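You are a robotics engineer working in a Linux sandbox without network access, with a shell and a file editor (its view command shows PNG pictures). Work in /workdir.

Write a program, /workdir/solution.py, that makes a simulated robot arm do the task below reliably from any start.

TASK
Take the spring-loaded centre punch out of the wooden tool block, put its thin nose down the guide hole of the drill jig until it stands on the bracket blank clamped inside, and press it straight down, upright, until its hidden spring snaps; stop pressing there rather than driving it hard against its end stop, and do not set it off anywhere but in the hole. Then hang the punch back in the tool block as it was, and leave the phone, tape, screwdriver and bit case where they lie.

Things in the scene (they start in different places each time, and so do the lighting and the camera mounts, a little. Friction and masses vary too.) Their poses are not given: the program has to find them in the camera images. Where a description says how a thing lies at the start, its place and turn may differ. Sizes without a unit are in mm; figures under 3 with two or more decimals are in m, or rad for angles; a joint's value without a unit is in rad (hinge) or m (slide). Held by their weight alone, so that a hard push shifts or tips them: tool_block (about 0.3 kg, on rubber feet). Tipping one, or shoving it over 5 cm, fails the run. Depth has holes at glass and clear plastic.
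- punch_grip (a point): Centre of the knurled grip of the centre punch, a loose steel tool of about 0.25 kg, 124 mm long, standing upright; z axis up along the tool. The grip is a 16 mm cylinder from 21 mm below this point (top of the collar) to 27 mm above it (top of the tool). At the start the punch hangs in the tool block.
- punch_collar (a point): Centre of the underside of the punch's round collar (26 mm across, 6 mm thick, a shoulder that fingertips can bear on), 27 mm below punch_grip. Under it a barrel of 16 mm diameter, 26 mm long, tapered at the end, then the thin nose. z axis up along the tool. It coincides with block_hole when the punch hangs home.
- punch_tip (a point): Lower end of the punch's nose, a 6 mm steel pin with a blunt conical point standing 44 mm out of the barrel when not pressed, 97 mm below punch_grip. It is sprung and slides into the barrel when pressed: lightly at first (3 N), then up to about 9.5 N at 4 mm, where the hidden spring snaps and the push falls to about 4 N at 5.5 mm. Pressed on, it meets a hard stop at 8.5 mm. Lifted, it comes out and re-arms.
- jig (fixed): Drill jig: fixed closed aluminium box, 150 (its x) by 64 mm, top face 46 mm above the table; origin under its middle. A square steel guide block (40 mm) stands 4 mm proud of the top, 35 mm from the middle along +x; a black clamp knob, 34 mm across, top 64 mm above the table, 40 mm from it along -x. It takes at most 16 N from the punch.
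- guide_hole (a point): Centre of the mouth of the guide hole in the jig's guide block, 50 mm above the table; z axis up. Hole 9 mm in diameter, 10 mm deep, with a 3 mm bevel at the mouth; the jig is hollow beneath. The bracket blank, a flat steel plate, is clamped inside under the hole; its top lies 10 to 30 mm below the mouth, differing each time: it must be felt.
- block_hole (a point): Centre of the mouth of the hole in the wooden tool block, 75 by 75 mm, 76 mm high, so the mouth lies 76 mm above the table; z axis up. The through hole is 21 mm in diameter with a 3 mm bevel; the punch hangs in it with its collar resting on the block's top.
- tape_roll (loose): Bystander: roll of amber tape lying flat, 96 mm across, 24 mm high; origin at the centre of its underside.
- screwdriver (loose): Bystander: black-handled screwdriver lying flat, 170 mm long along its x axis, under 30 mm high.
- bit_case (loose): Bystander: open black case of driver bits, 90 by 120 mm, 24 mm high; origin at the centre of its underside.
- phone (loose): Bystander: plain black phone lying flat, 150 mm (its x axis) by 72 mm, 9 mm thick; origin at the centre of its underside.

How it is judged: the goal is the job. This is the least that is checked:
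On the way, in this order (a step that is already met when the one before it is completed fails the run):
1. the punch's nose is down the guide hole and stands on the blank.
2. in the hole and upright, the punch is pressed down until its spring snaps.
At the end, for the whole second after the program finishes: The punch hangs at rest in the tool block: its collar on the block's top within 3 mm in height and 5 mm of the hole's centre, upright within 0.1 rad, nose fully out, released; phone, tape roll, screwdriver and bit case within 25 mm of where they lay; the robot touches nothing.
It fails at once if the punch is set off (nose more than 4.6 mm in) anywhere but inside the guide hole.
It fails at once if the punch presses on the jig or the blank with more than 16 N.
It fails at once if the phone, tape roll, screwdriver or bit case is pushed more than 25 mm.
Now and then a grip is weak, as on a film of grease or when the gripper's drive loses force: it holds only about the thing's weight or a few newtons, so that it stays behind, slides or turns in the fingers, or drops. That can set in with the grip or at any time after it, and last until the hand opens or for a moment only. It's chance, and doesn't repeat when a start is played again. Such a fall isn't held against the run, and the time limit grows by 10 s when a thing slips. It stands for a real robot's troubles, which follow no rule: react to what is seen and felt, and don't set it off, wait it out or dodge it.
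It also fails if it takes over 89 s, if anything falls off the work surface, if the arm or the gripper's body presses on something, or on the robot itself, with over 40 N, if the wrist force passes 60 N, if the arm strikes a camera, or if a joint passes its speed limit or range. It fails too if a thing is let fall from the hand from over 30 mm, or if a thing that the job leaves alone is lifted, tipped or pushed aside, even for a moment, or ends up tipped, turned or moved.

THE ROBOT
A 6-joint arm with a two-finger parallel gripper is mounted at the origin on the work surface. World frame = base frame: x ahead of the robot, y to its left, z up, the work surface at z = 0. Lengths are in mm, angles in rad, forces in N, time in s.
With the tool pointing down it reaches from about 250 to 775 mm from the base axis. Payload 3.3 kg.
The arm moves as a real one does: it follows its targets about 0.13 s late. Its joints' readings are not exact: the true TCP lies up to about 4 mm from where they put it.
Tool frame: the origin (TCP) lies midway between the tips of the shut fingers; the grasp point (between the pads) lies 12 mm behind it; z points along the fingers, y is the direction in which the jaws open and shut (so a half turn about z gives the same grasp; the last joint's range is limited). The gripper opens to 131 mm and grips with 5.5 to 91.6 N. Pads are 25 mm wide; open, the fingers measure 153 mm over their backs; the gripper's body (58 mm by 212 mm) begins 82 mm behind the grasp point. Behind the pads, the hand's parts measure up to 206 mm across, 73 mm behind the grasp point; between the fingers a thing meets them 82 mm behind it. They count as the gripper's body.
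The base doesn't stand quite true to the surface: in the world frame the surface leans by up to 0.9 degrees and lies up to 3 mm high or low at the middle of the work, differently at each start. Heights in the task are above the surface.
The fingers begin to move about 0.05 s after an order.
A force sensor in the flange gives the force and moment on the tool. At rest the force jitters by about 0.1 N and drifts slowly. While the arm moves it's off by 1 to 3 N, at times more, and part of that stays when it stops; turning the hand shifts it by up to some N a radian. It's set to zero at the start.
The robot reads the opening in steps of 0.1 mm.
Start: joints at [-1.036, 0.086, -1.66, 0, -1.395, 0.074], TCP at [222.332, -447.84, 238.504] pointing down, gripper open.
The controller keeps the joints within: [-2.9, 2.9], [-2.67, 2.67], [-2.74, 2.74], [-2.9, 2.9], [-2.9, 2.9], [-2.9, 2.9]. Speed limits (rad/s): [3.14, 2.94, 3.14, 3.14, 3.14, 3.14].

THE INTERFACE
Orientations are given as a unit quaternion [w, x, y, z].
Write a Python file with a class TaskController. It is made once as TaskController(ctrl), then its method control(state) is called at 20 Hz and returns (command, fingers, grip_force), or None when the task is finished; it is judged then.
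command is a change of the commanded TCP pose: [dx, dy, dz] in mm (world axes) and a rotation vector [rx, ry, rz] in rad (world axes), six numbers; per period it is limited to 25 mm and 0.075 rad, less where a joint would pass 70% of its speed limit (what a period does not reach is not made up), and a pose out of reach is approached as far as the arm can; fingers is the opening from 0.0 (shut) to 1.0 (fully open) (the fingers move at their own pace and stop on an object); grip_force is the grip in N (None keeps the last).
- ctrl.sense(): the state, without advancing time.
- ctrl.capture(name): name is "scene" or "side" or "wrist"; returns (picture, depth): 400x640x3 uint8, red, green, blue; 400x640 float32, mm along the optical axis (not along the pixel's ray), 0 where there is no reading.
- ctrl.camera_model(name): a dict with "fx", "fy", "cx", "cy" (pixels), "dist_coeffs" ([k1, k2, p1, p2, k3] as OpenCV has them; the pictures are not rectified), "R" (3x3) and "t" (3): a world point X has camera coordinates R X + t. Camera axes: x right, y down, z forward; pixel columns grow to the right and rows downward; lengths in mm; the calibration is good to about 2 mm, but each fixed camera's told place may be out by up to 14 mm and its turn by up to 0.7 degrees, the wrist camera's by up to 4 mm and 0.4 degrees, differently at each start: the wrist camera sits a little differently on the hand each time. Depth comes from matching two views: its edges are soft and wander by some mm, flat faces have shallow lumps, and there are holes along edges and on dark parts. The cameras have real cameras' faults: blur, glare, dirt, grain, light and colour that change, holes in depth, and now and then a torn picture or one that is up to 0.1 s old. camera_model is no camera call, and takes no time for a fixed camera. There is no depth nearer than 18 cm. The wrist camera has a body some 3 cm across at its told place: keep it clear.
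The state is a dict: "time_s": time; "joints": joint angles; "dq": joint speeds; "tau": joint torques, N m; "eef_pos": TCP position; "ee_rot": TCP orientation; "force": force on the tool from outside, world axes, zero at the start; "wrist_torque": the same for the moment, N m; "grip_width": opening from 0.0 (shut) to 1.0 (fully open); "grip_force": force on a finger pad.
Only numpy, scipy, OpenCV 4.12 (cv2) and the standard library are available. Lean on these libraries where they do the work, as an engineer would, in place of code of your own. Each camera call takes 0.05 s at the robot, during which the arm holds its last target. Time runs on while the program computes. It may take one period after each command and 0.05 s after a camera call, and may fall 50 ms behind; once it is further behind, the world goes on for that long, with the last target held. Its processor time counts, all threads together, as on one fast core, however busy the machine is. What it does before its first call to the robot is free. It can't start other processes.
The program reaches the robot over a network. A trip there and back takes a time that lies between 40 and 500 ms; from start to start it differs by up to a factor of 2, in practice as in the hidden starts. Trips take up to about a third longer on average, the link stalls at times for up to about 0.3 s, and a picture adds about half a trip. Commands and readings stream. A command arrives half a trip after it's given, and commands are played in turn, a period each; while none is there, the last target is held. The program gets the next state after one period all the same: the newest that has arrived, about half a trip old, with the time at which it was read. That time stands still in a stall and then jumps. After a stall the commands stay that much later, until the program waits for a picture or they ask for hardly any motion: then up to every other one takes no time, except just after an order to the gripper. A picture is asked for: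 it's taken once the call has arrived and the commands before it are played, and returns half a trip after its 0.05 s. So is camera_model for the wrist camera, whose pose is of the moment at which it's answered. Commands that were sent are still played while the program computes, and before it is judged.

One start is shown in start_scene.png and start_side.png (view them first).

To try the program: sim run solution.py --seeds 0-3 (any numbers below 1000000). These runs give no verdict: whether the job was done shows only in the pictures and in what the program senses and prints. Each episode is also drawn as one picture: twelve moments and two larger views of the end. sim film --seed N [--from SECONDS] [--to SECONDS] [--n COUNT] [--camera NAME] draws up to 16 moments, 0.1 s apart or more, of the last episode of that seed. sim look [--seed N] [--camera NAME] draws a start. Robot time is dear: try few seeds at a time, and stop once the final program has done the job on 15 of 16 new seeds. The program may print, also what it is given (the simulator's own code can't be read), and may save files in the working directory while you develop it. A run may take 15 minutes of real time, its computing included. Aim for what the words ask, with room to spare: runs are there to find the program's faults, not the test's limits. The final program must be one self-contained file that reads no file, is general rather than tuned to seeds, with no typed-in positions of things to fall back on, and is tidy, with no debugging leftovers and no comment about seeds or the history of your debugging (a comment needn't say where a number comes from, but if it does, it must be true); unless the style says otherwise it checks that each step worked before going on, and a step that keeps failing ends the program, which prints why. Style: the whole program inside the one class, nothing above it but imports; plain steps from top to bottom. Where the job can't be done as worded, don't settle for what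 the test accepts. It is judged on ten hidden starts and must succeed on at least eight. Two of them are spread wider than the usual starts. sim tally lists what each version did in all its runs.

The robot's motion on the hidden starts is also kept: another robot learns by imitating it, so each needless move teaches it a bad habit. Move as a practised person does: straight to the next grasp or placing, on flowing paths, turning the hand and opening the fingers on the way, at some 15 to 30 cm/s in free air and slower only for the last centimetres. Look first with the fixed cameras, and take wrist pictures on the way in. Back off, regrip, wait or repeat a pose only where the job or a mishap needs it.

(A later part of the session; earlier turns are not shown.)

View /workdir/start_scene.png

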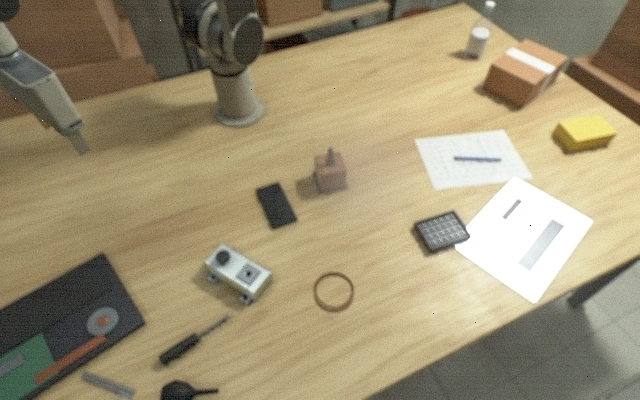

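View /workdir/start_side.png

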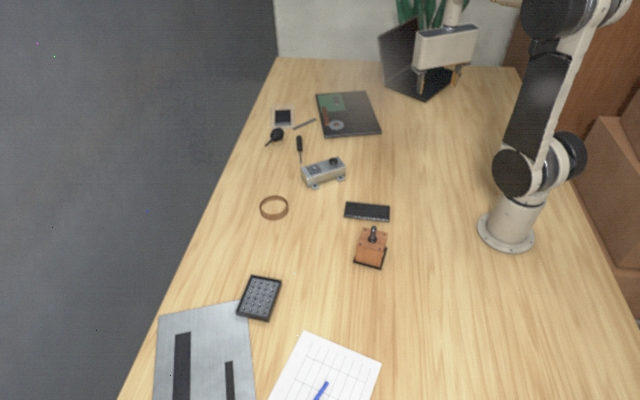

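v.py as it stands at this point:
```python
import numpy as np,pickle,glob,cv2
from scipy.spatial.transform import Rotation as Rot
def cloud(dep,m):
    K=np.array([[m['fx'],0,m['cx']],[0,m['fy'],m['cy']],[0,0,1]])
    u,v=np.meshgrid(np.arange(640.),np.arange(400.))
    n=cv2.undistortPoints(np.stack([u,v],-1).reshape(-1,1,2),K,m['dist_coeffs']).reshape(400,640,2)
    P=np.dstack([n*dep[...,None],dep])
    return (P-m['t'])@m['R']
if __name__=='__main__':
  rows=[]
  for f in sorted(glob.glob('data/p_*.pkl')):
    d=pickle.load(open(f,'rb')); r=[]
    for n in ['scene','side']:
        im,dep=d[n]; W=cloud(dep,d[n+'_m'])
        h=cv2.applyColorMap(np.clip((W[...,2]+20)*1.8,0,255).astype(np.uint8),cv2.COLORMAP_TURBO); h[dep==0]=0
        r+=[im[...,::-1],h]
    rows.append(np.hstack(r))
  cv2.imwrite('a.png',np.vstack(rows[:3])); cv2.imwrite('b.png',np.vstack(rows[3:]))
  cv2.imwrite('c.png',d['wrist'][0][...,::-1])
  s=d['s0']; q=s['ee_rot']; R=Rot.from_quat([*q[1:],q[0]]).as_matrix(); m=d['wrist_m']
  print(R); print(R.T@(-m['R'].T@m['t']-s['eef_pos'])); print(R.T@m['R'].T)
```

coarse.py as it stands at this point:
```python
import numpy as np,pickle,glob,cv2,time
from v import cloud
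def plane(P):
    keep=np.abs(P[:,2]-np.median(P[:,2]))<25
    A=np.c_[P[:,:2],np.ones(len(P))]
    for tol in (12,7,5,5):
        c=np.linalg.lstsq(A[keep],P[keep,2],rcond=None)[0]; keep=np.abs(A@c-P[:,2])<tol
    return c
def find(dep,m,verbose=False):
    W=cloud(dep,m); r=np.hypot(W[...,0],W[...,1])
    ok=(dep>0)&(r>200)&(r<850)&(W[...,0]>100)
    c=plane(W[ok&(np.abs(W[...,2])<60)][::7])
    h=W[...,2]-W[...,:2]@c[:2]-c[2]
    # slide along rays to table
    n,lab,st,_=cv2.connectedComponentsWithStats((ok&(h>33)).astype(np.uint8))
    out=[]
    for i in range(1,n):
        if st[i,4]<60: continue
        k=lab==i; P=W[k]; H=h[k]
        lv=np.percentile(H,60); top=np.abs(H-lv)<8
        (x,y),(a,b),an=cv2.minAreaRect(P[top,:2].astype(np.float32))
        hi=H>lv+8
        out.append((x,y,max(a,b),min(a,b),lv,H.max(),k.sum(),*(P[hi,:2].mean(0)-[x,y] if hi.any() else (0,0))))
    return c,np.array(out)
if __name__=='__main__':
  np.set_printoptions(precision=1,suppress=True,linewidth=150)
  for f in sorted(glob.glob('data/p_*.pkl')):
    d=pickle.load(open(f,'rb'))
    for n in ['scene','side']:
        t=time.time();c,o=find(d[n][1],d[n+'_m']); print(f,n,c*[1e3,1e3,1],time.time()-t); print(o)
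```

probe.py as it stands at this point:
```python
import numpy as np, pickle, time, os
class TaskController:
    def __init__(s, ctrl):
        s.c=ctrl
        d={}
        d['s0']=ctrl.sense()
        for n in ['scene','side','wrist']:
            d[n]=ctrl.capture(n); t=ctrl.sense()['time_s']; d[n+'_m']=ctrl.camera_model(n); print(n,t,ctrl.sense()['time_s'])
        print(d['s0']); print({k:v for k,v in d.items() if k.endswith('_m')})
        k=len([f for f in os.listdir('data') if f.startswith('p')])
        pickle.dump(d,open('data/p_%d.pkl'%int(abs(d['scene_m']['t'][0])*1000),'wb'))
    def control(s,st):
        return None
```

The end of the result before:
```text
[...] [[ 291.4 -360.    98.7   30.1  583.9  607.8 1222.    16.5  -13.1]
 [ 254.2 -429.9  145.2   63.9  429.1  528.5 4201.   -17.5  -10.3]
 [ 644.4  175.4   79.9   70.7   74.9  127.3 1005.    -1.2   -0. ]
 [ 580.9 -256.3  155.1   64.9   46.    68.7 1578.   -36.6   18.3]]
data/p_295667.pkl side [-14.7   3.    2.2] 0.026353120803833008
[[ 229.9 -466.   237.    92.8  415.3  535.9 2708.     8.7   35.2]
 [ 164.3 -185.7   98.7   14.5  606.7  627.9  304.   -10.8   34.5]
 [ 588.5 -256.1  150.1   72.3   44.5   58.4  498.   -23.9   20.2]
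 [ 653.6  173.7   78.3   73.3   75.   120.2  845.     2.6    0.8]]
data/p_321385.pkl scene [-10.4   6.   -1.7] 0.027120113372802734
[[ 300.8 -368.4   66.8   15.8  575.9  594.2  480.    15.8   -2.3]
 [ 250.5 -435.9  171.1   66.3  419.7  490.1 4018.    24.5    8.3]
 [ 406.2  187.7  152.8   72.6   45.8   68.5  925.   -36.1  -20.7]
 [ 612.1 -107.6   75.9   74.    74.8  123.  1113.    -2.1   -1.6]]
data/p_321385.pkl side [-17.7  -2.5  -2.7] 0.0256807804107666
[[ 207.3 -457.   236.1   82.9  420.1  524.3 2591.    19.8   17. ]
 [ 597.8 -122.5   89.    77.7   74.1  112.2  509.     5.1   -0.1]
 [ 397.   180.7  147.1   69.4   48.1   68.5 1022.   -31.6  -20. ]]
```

```bash
cd /workdir; python3 - <<'E'
src=open('coarse.py').read().split("if __name__")[0].replace("from v import cloud\n","")
v=open('v.py').read().split("if __name__")[0]
open('probe2.py','w').write(v+src+'''
class TaskController:
    def __init__(s, ctrl):
        s.c=ctrl; s.g=s.run(); s.f=1.0; s.log=[]; s.d={}
    def control(s,st):
        s.st=st; s.log.append((s.p.copy() if hasattr(s,'p') else None,st))
        return next(s.g,None)
    def move(s,p,v=250):
        p=np.array(p,float); p0=s.p.copy(); n=int(max(8,1.5*np.linalg.norm(p-p0)/v*20))
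        for i in range(1,n+1):
            u=i/n; q=p0+(p-p0)*(3*u*u-2*u**3); d=q-s.p; s.p=q
            yield np.r_[d,0,0,0],s.f,30
    def wait(s,n):
        for i in range(n): yield np.zeros(6),s.f,30
    def snap(s,k):
        yield from s.wait(5)
        s.d[k]=(s.c.capture('wrist'),s.c.camera_model('wrist'),s.c.sense())
    def run(s):
        c=s.c; s.p=s.st['eef_pos'].copy(); B=[];J=[]
        for n in ['scene','side']:
            im,dep=c.capture(n); m=c.camera_model(n); s.d[n]=((im,dep),m,None); _,o=find(dep,m)
            B.append(o[np.argmin(abs(o[:,2]-78)+abs(o[:,3]-73)+2*abs(o[:,4]-75))]); J.append(o[np.argmin(abs(o[:,2]-150)+abs(o[:,3]-66)+2*abs(o[:,4]-46))])
        B=np.mean(B,0);J=np.mean(J,0); H=J[:2]-35*J[7:9]/np.linalg.norm(J[7:9]); s.d['B']=B; s.d['J']=J
        ex=np.array([.4446,-.8957])
        s.f=0.4
        yield from s.move([*B[:2]-10*ex,175]); yield from s.snap('b1')
        yield from s.move([*B[:2]-30*ex,160]); yield from s.snap('b2')
        s.f=0.12
        yield from s.move([*H-25*ex,170]); yield from s.snap('j1')
        yield from s.move([*H-20*ex,145]); yield from s.snap('j2')
        s.d['log']=s.log
        pickle.dump(s.d,open('data/q_%d.pkl'%int(abs(s.d['scene'][1]['t'][0])*1000),'wb'))
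''')
E
sim run probe2.py --seeds 6-11
cat > v2.py <<'E'
import numpy as np,pickle,glob,cv2
from v import cloud
rows=[]
for f in sorted(glob.glob('data/q_*.pkl')):
    d=pickle.load(open(f,'rb')); r=[]
    for n in ['b1','j2']:
        (im,dep),m,_=d[n]; W=cloud(dep,m)
        h=cv2.applyColorMap(np.clip((W[...,2]+20)*1.5,0,255).astype(np.uint8),cv2.COLORMAP_TURBO); h[dep==0]=0
        r+=[cv2.resize(x[120:270,237:397],None,fx=3,fy=3,interpolation=cv2.INTER_CUBIC) for x in (im[...,::-1],h)]
    rows.append(np.hstack(r))
cv2.imwrite('a.png',np.vstack(rows[:3])); cv2.imwrite('b.png',np.vstack(rows[3:]))
E
python3 v2.py
```

View /workdir/a.png

View /workdir/b.png

```text
seed 6: ran (12.97 s)
  peaks (forces smoothed over 0.04 s; joint_speed as a share of its limit): {'wrist_N': 0.91, 'joint_speed': 0.19}
seed 7: ran (9.89 s, 0.05 s of it while the program computed)
  peaks (forces smoothed over 0.04 s; joint_speed as a share of its limit): {'wrist_N': 1.17, 'joint_speed': 0.16}
seed 8: ran (11.41 s, 0.06 s of it while the program computed)
  peaks (forces smoothed over 0.04 s; joint_speed as a share of its limit): {'wrist_N': 2.09, 'joint_speed': 0.19}
seed 9: ran (10.91 s, 0.06 s of it while the program computed)
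  peaks (forces smoothed over 0.04 s; joint_speed as a share of its limit): {'wrist_N': 1.16, 'joint_speed': 0.14}
seed 10: ran (9.65 s)
  peaks (forces smoothed over 0.04 s; joint_speed as a share of its limit): {'wrist_N': 1.27, 'joint_speed': 0.2}
seed 11: ran (9.76 s)
  peaks (forces smoothed over 0.04 s; joint_speed as a share of its limit): {'wrist_N': 1.03, 'joint_speed': 0.21}
seed 6 drawn, picture: /workdir/pics/film_12_6.png
seed 7 drawn, picture: /workdir/pics/film_12_7.png
seed 8 drawn, picture: /workdir/pics/film_12_8.png
seed 9 drawn, picture: /workdir/pics/film_12_9.png
seed 10 drawn, picture: /workdir/pics/film_12_10.png
seed 11 drawn, picture: /workdir/pics/film_12_11.png
6 run
```

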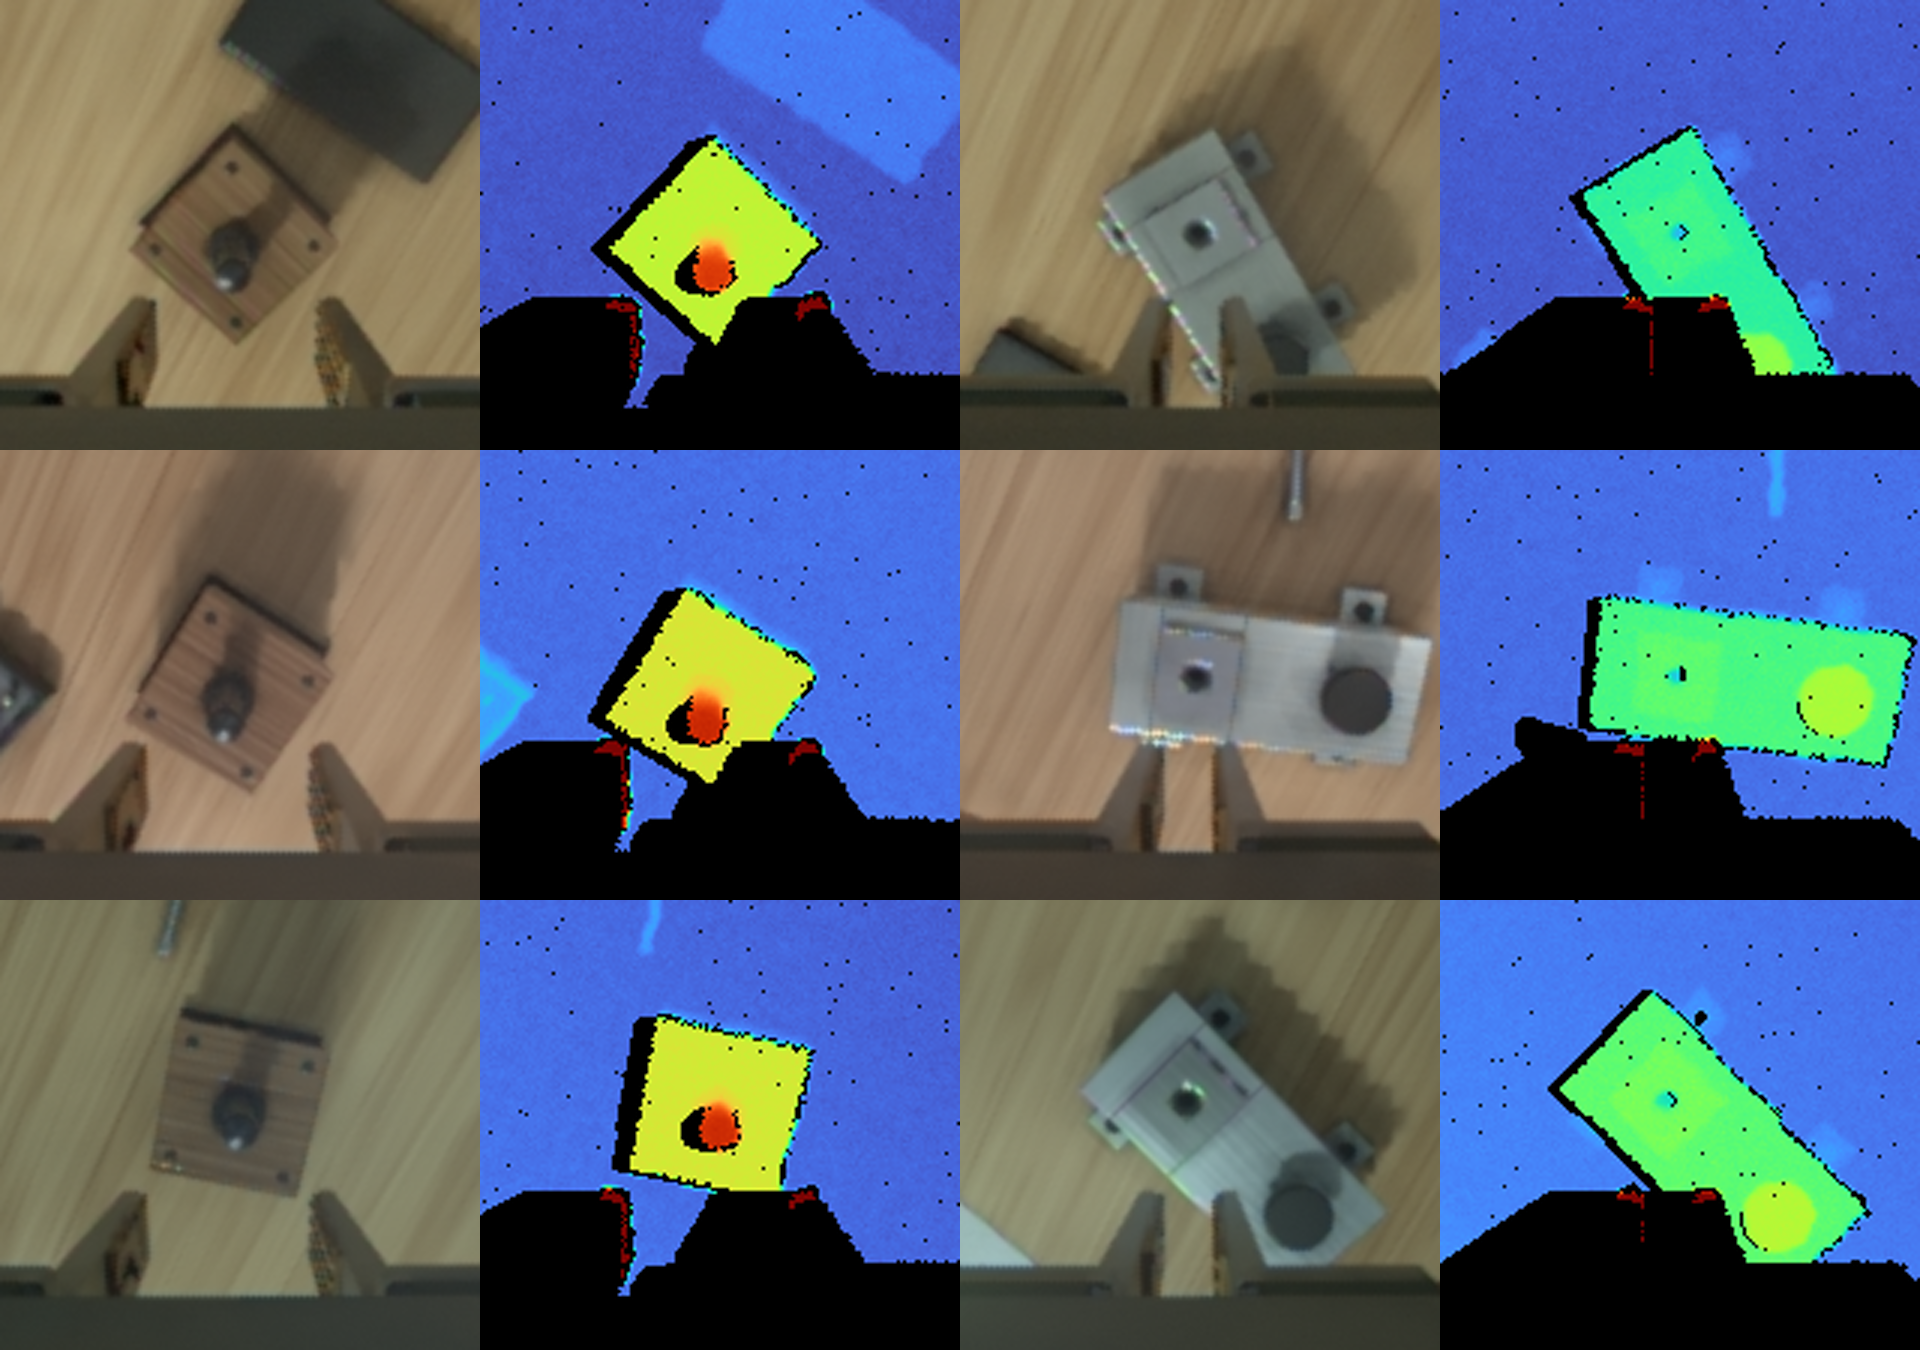

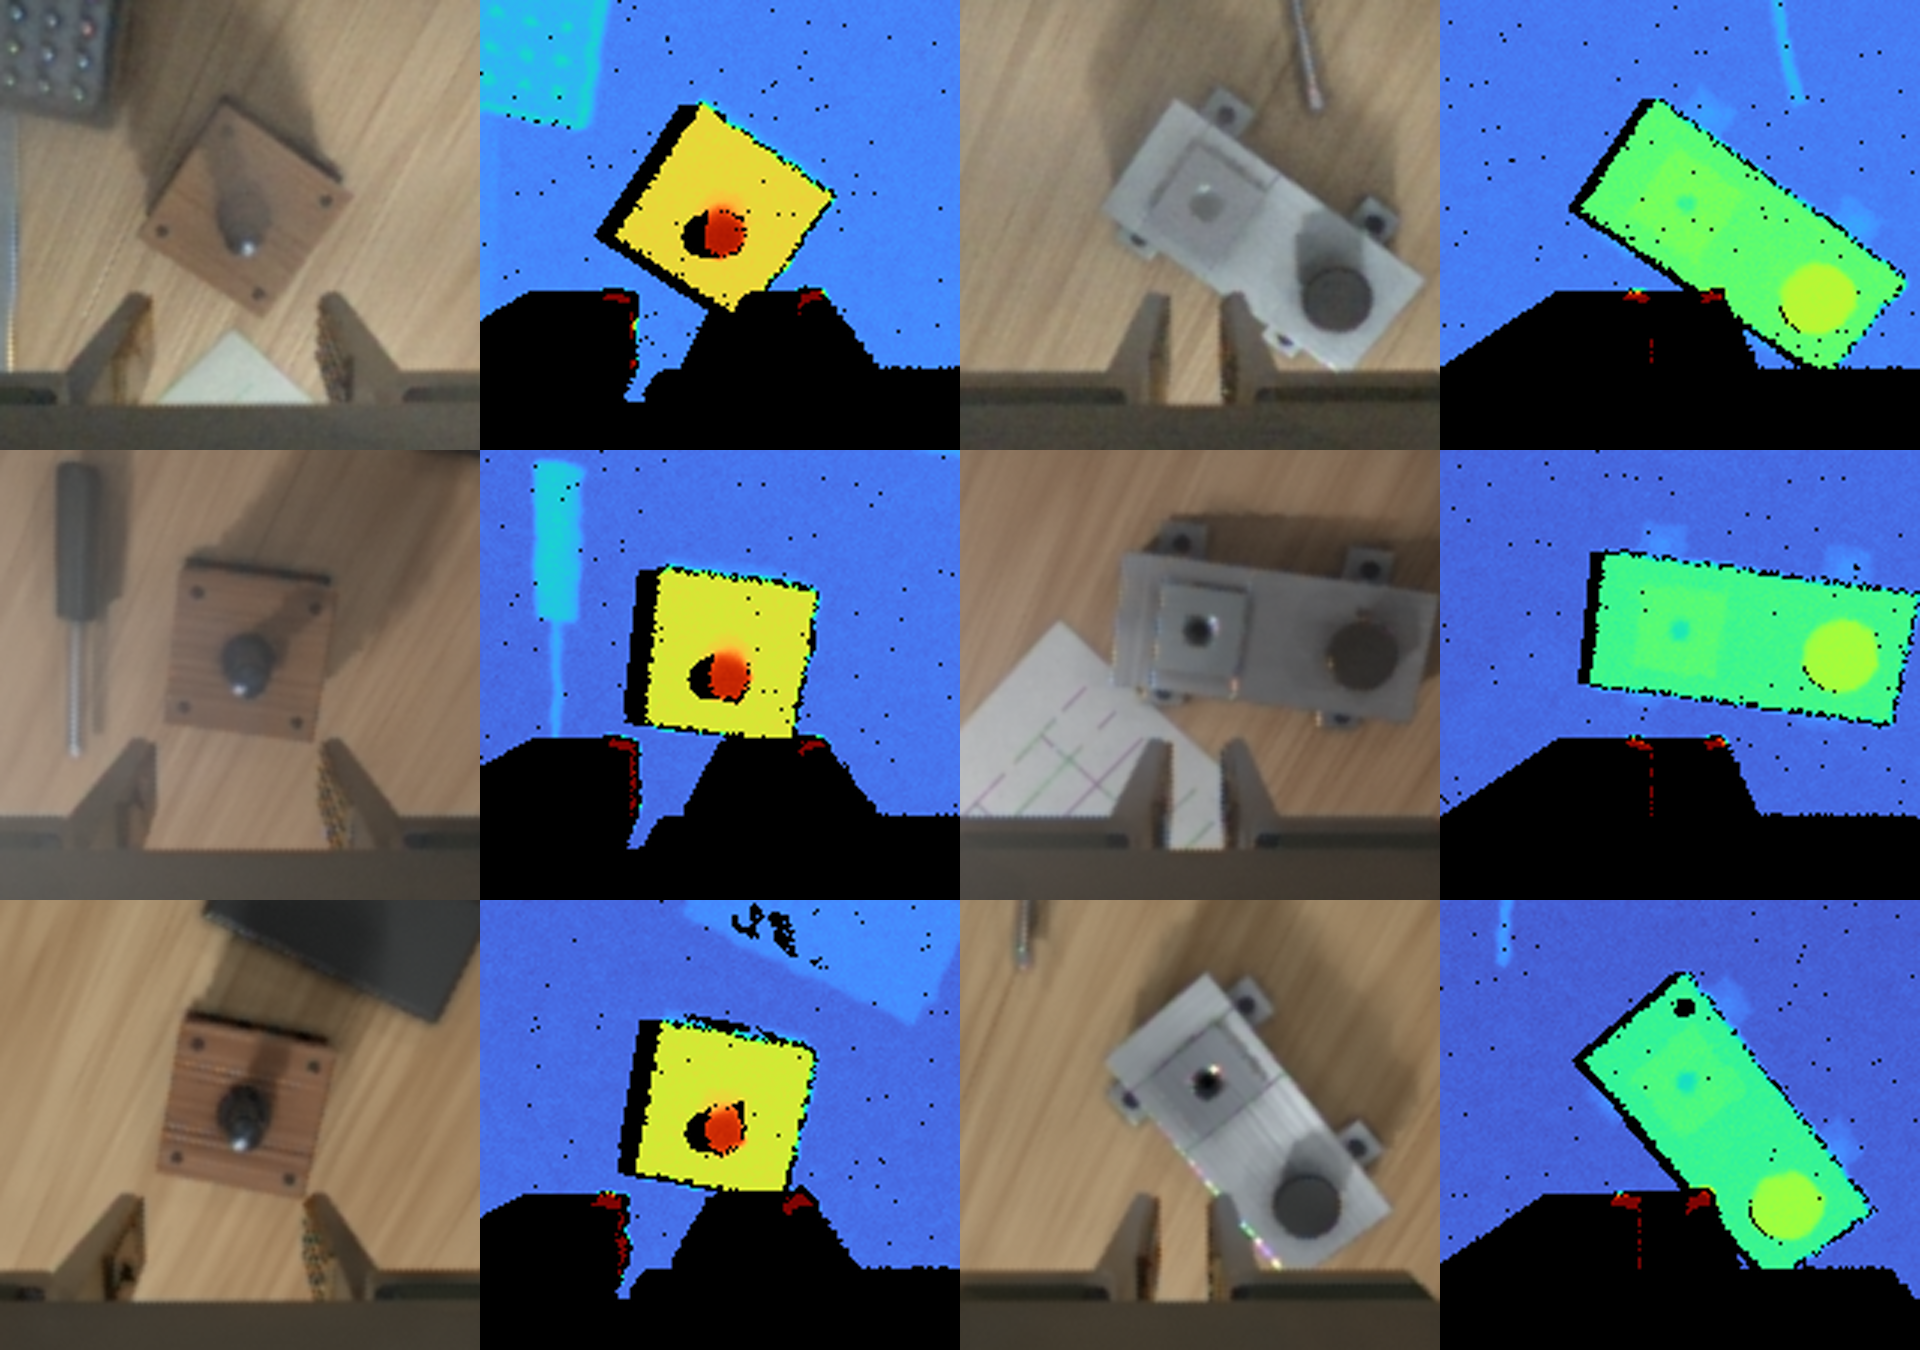

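```bash
cd /workdir; cat > fine.py <<'E'
import numpy as np,pickle,glob,cv2,time
from v import cloud
from coarse import plane
def proj(P,m):
    C=P@m['R'].T+m['t']; return np.stack([m['fx']*C[...,0]/C[...,2]+m['cx'],m['fy']*C[...,1]/C[...,2]+m['cy']],-1).astype(np.float32)
def ortho(im,m,c,half,res=.5,interp=cv2.INTER_CUBIC):
    g=np.arange(-half,half+res/2,res); X,Y=np.meshgrid(g,g)
    return cv2.remap(im,proj(np.dstack([X+c[0],Y+c[1],0*X+c[2]]),m),None,interp)
if __name__=='__main__':
  np.set_printoptions(precision=1,suppress=True,linewidth=150)
  rows=[]
  for f in sorted(glob.glob('data/q_*.pkl')):
    d=pickle.load(open(f,'rb')); r=[]
    for n in ['b1','b2','j1','j2']:
        (im,dep),m,s=d[n]; W=cloud(dep,m); g=d['B'][:2] if n[0]=='b' else d['J'][:2]
        rr=np.linalg.norm(W[...,:2]-g,axis=-1); ok=dep>0
        c=plane(W[ok&(rr<250)&(W[...,2]<30)][::5]); h=W[...,2]-W[...,:2]@c[:2]-c[2]
        H=76 if n[0]=='b' else 46
        k=ok&(rr<100)&(abs(h-H)<3); (x,y),(a,b),an=cv2.minAreaRect(W[k,:2].astype(np.float32)); z=np.median(W[k,2])
        print(f,n,c[:2]*1e3,np.array([g@c[:2]+c[2],np.median(h[k]),x,y,z,a,b,an]), s['eef_pos'])
        if n[0]=='j': x,y=d['J'][:2]-35*d['J'][7:9]/np.linalg.norm(d['J'][7:9]); z+=4
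        o=ortho(im,m,(x,y,z),55,.4); o=np.clip(o*(130/o.mean()),0,255).astype(np.uint8); r.append(o[...,::-1])
        if n in('b1','j2'):
            of=cv2.GaussianBlur(o.astype(np.float32),(0,0),1); 
            if n=='b1': q=(of[...,0]-of[...,2])/(of.sum(-1)+1); q=q*900
            else: q=(ortho(np.where(ok,h,0).astype(np.float32),m,(x,y,z),55,.4,cv2.INTER_NEAREST)-42)*22
            r.append(cv2.cvtColor(np.clip(q,0,255).astype(np.uint8),cv2.COLOR_GRAY2BGR))
    rows.append(np.hstack(r))
  cv2.imwrite('a.png',np.vstack(rows))
  lg=d['log']
  for p,s in lg[1:90:3]: print(round(s['time_s'],3),p,s['eef_pos'],s['force'],s['wrist_torque']*100,round(s['grip_width']*131,1))
E
python3 fine.py
```

View /workdir/a.png

```text
data/q_264349.pkl b1 [ 4.1 -4.6] [ -3.6  76.3 472.4 158.4  72.7  74.5  75.1  72.2] [470.6 158.3 175.6]
data/q_264349.pkl b2 [ 4.  -4.5] [ -3.7  76.3 472.3 158.9  72.6  74.4  74.5  72.7] [462.  176.7 160.7]
data/q_264349.pkl j1 [ 3.1 -5.6] [ -2.7  46.  413.9 -92.6  43.3  64.  150.3  57.7] [438.7 -99.3 170.4]
data/q_264349.pkl j2 [ 4.5 -6.1] [ -2.7  46.  415.9 -94.3  43.4  63.2 146.8  58. ] [ 440.9 -104.2  145.4]
data/q_267875.pkl b1 [-4.6  0.5] [  2.7  76.3 577.5 229.9  78.9  75.6  74.9  83.8] [573.2 229.6 175.5]
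data/q_267875.pkl b2 [-4.5  1.1] [  2.5  76.1 578.  230.2  78.7  74.6  74.5  83.2] [564.6 247.9 160.6]
data/q_267875.pkl j1 [-5.1 -2.3] [   3.    46.   631.3 -224.    49.   150.1   64.4   19. ] [ 656.6 -196.4  170.5]
data/q_267875.pkl j2 [-4.9 -2.1] [   2.9   46.   631.5 -224.1   48.8  150.    64.3   19.3] [ 659.  -201.4  145.5]
data/q_308683.pkl b1 [ 7.4 14.9] [   1.4   76.4  599.1 -215.9   77.6   73.8   75.7   14.2] [ 590.7 -198.7  175.6]
data/q_308683.pkl b2 [ 8. 15.] [   1.2   76.3  598.6 -215.6   77.4   74.9   74.1   14.8] [ 582.4 -180.5  160.7]
data/q_308683.pkl j1 [ 7.6 19.9] [  6.4  45.9 393.9 315.   52.2  63.8 149.6  71. ] [409.8 327.9 170.5]
data/q_308683.pkl j2 [ 8.  20.1] [  6.3  45.9 394.1 314.7  52.1  63.8 150.   72. ] [411.8 323.9 145.4]
data/q_313414.pkl b1 [-3.4 13.5] [  9.4  75.3 611.4 318.   84.5  74.1  74.4  82.1] [606.  335.4 175.7]
data/q_313414.pkl b2 [-2.8 13.6] [  9.   75.4 611.6 317.8  84.3  74.6  74.2  82.2] [597.1 353.7 160.5]
data/q_313414.pkl j1 [-6.3  5.3] [   6.6   45.8  635.5 -240.9   52.4   69.7  150.2   82. ] [ 661.3 -221.6  170.5]
data/q_313414.pkl j2 [-5.7  4.9] [   6.4   45.9  635.1 -244.2   52.3   63.5  150.8   80.8] [ 663.5 -226.5  145.1]
data/q_317632.pkl b1 [ -5.9 -10.7] [   3.1   76.3  653.4 -292.4   79.5   75.3   75.    19.3] [ 649.3 -271.2  175.7]
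data/q_317632.pkl b2 [ -5.2 -10.7] [   3.    76.3  654.  -291.5   79.4   74.    74.1   18.7] [ 640.9 -253.1  160.8]
data/q_317632.pkl j1 [-5.7 -5.4] [  1.4  45.9 476.1 350.   47.3 150.3  63.4  18.9] [493.8 396.3 170.5]
data/q_317632.pkl j2 [-5.3 -4.9] [  1.3  45.9 473.  360.6  47.2 150.1  88.   19.9] [495.8 392.4 145.3]
data/q_334747.pkl b1 [-3.2  8.9] [  1.8  76.4 485.3  64.7  78.1  74.6  74.7  16.1] [479.8  82.5 175.5]
data/q_334747.pkl b2 [-3.1  9.1] [  1.7  76.3 484.7  64.8  78.   74.6  75.3  15.2] [471.5 100.9 160.8]
data/q_334747.pkl j1 [-3.8  6.8] [  -0.5   46.1  537.6 -251.9   45.5   63.7  150.1   65.2] [ 557.  -229.7  170.5]
data/q_334747.pkl j2 [-3.2  6.3] [  -0.7   46.2  537.7 -252.7   45.3   64.2  149.5   65.6] [ 559.4 -234.7  145.2]
0.275 [ 222.4 -447.3  238. ] [ 222.2 -447.6  238.1] [ 0.   0.2 -0.1] [-0.9  0.5  1.2] 131.0
0.425 [ 224.6 -442.8  237.5] [ 222.2 -447.6  238.1] [ 0.1  0.  -0. ] [0.  1.  0.3] 116.5
0.575 [ 229.3 -433.2  236.3] [ 223.6 -444.4  237.5] [-1.  -0.6  0.1] [-3.   2.1 -0.3] 82.7
0.725 [ 236.1 -419.   234.7] [ 228.  -434.7  236.5] [ 0.1 -0.4 -0.3] [-3.6  0.8  1. ] 55.0
0.875 [ 245.  -400.8  232.5] [ 235.1 -421.1  235.3] [-0.3 -0.5  0.2] [-2.6 -0.2  2.4] 52.6
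0.908 [ 255.6 -378.9  229.9] [ 236.9 -417.5  234.9] [ 0.1 -0.3 -0.4] [-1.2 -0.2  1.3] 52.4
1.175 [ 267.7 -354.   226.9] [ 249.3 -392.6  232.4] [-1.1 -1.7  1.1] [-9.5  4.7  1.3] 52.4
1.325 [ 281.1 -326.4  223.7] [ 258.2 -374.7  229.5] [-0.2 -0.9  0.6] [-3.7  0.2  1.5] 52.4
1.475 [ 295.6 -296.6  220.1] [ 270.2 -349.3  226.6] [-0.3 -0.9 -0.4] [-0.2  1.2 -0.7] 52.4
1.625 [ 310.9 -265.2  216.4] [ 283.9 -321.5  223.5] [-0.4 -0.7  0. ] [-1.5  0.5  1.5] 52.4
1.775 [ 326.7 -232.5  212.5] [ 298.4 -291.5  220. ] [-1.1 -0.5  1. ] [0.8 1.6 1.3] 52.4
1.925 [ 342.9 -199.1  208.5] [ 313.8 -259.9  216.2] [-0.8 -0.1 -0.8] [ 0.4 -2.2  0.8] 52.4
2.075 [ 359.2 -165.5  204.5] [ 329.6 -227.2  212.4] [ 0.5  0.6 -0.7] [ 0.3 -0.2  0.2] 52.4
2.225 [ 375.5 -132.2  200.6] [ 345.8 -193.9  208.5] [ 0.5 -0.  -0.2] [-0.5 -0.9 -0.8] 52.4
2.375 [391.3 -99.5 196.7] [ 362.1 -160.4  205.2] [-0.  -1.1 -0.9] [0.9 0.6 2.8] 52.4
2.525 [406.6 -68.1 193. ] [ 378.  -127.1  202.5] [1.  0.1 0.8] [1.7 0.1 2.3] 52.4
2.675 [421.  -38.3 189.4] [391.2 -94.4 196.3] [-1.  -0.2 -1.5] [-0.   0.5  0.4] 52.4
2.825 [434.4 -10.7 186.1] [406.4 -63.4 192.7] [-0.  -0.5 -0.8] [1.8 0.9 0.6] 52.4
2.975 [446.6  14.3 183.2] [420.6 -34.1 189.3] [-0.   0.4  0.7] [ 2.9 -1.4  1.3] 52.4
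3.125 [457.2  36.1 180.6] [433.7  -7.1 186.1] [-0.7 -0.9 -0.8] [ 2.7 -1.5  2. ] 52.4
3.275 [466.   54.3 178.4] [445.6  17.3 183.3] [-0.6  0.3  0.2] [2.7 0.9 1.3] 52.4
3.425 [472.9  68.5 176.7] [456.3  38.6 180.9] [-0.4  0.3 -0.2] [ 1.3 -0.3  2.9] 52.4
3.575 [477.6  78.1 175.6] [466.3  56.3 178.8] [ 0.2  0.3 -0.4] [ 3.8 -1.9  1.7] 52.4
3.725 [479.8  82.6 175. ] [473.3  69.7 176.8] [ 0.3 -0.3  0.9] [ 5.  -3.3  1.3] 52.4
3.875 [479.9  83.  175. ] [477.7  78.4 175.8] [-0.5 -0.2  0.6] [ 5.1 -2.1  0.9] 52.4
4.025 [479.9  83.  175. ] [479.6  82.1 175.4] [-0.3 -0.3 -0. ] [ 3.  -1.7  1. ] 52.4
4.35 [477.1  88.6 170.3] [480.   82.8 175.6] [-0.3 -0.5 -0.4] [-2.3 -0.6  0.2] 52.4
4.5 [472.4  98.1 162.3] [480.8  87.9 174.3] [-0.5 -1.   0.8] [ 0.2 -6.2  3.2] 52.4
4.65 [471.  100.9 160. ] [474.6  96.2 165.5] [-0.4 -1.3  0.1] [3.7 1.1 1.4] 52.4
4.8 [471.  100.9 160. ] [471.2 100.4 161. ] [-0.5 -0.  -0. ] [3.9 2.3 0.8] 52.4
```

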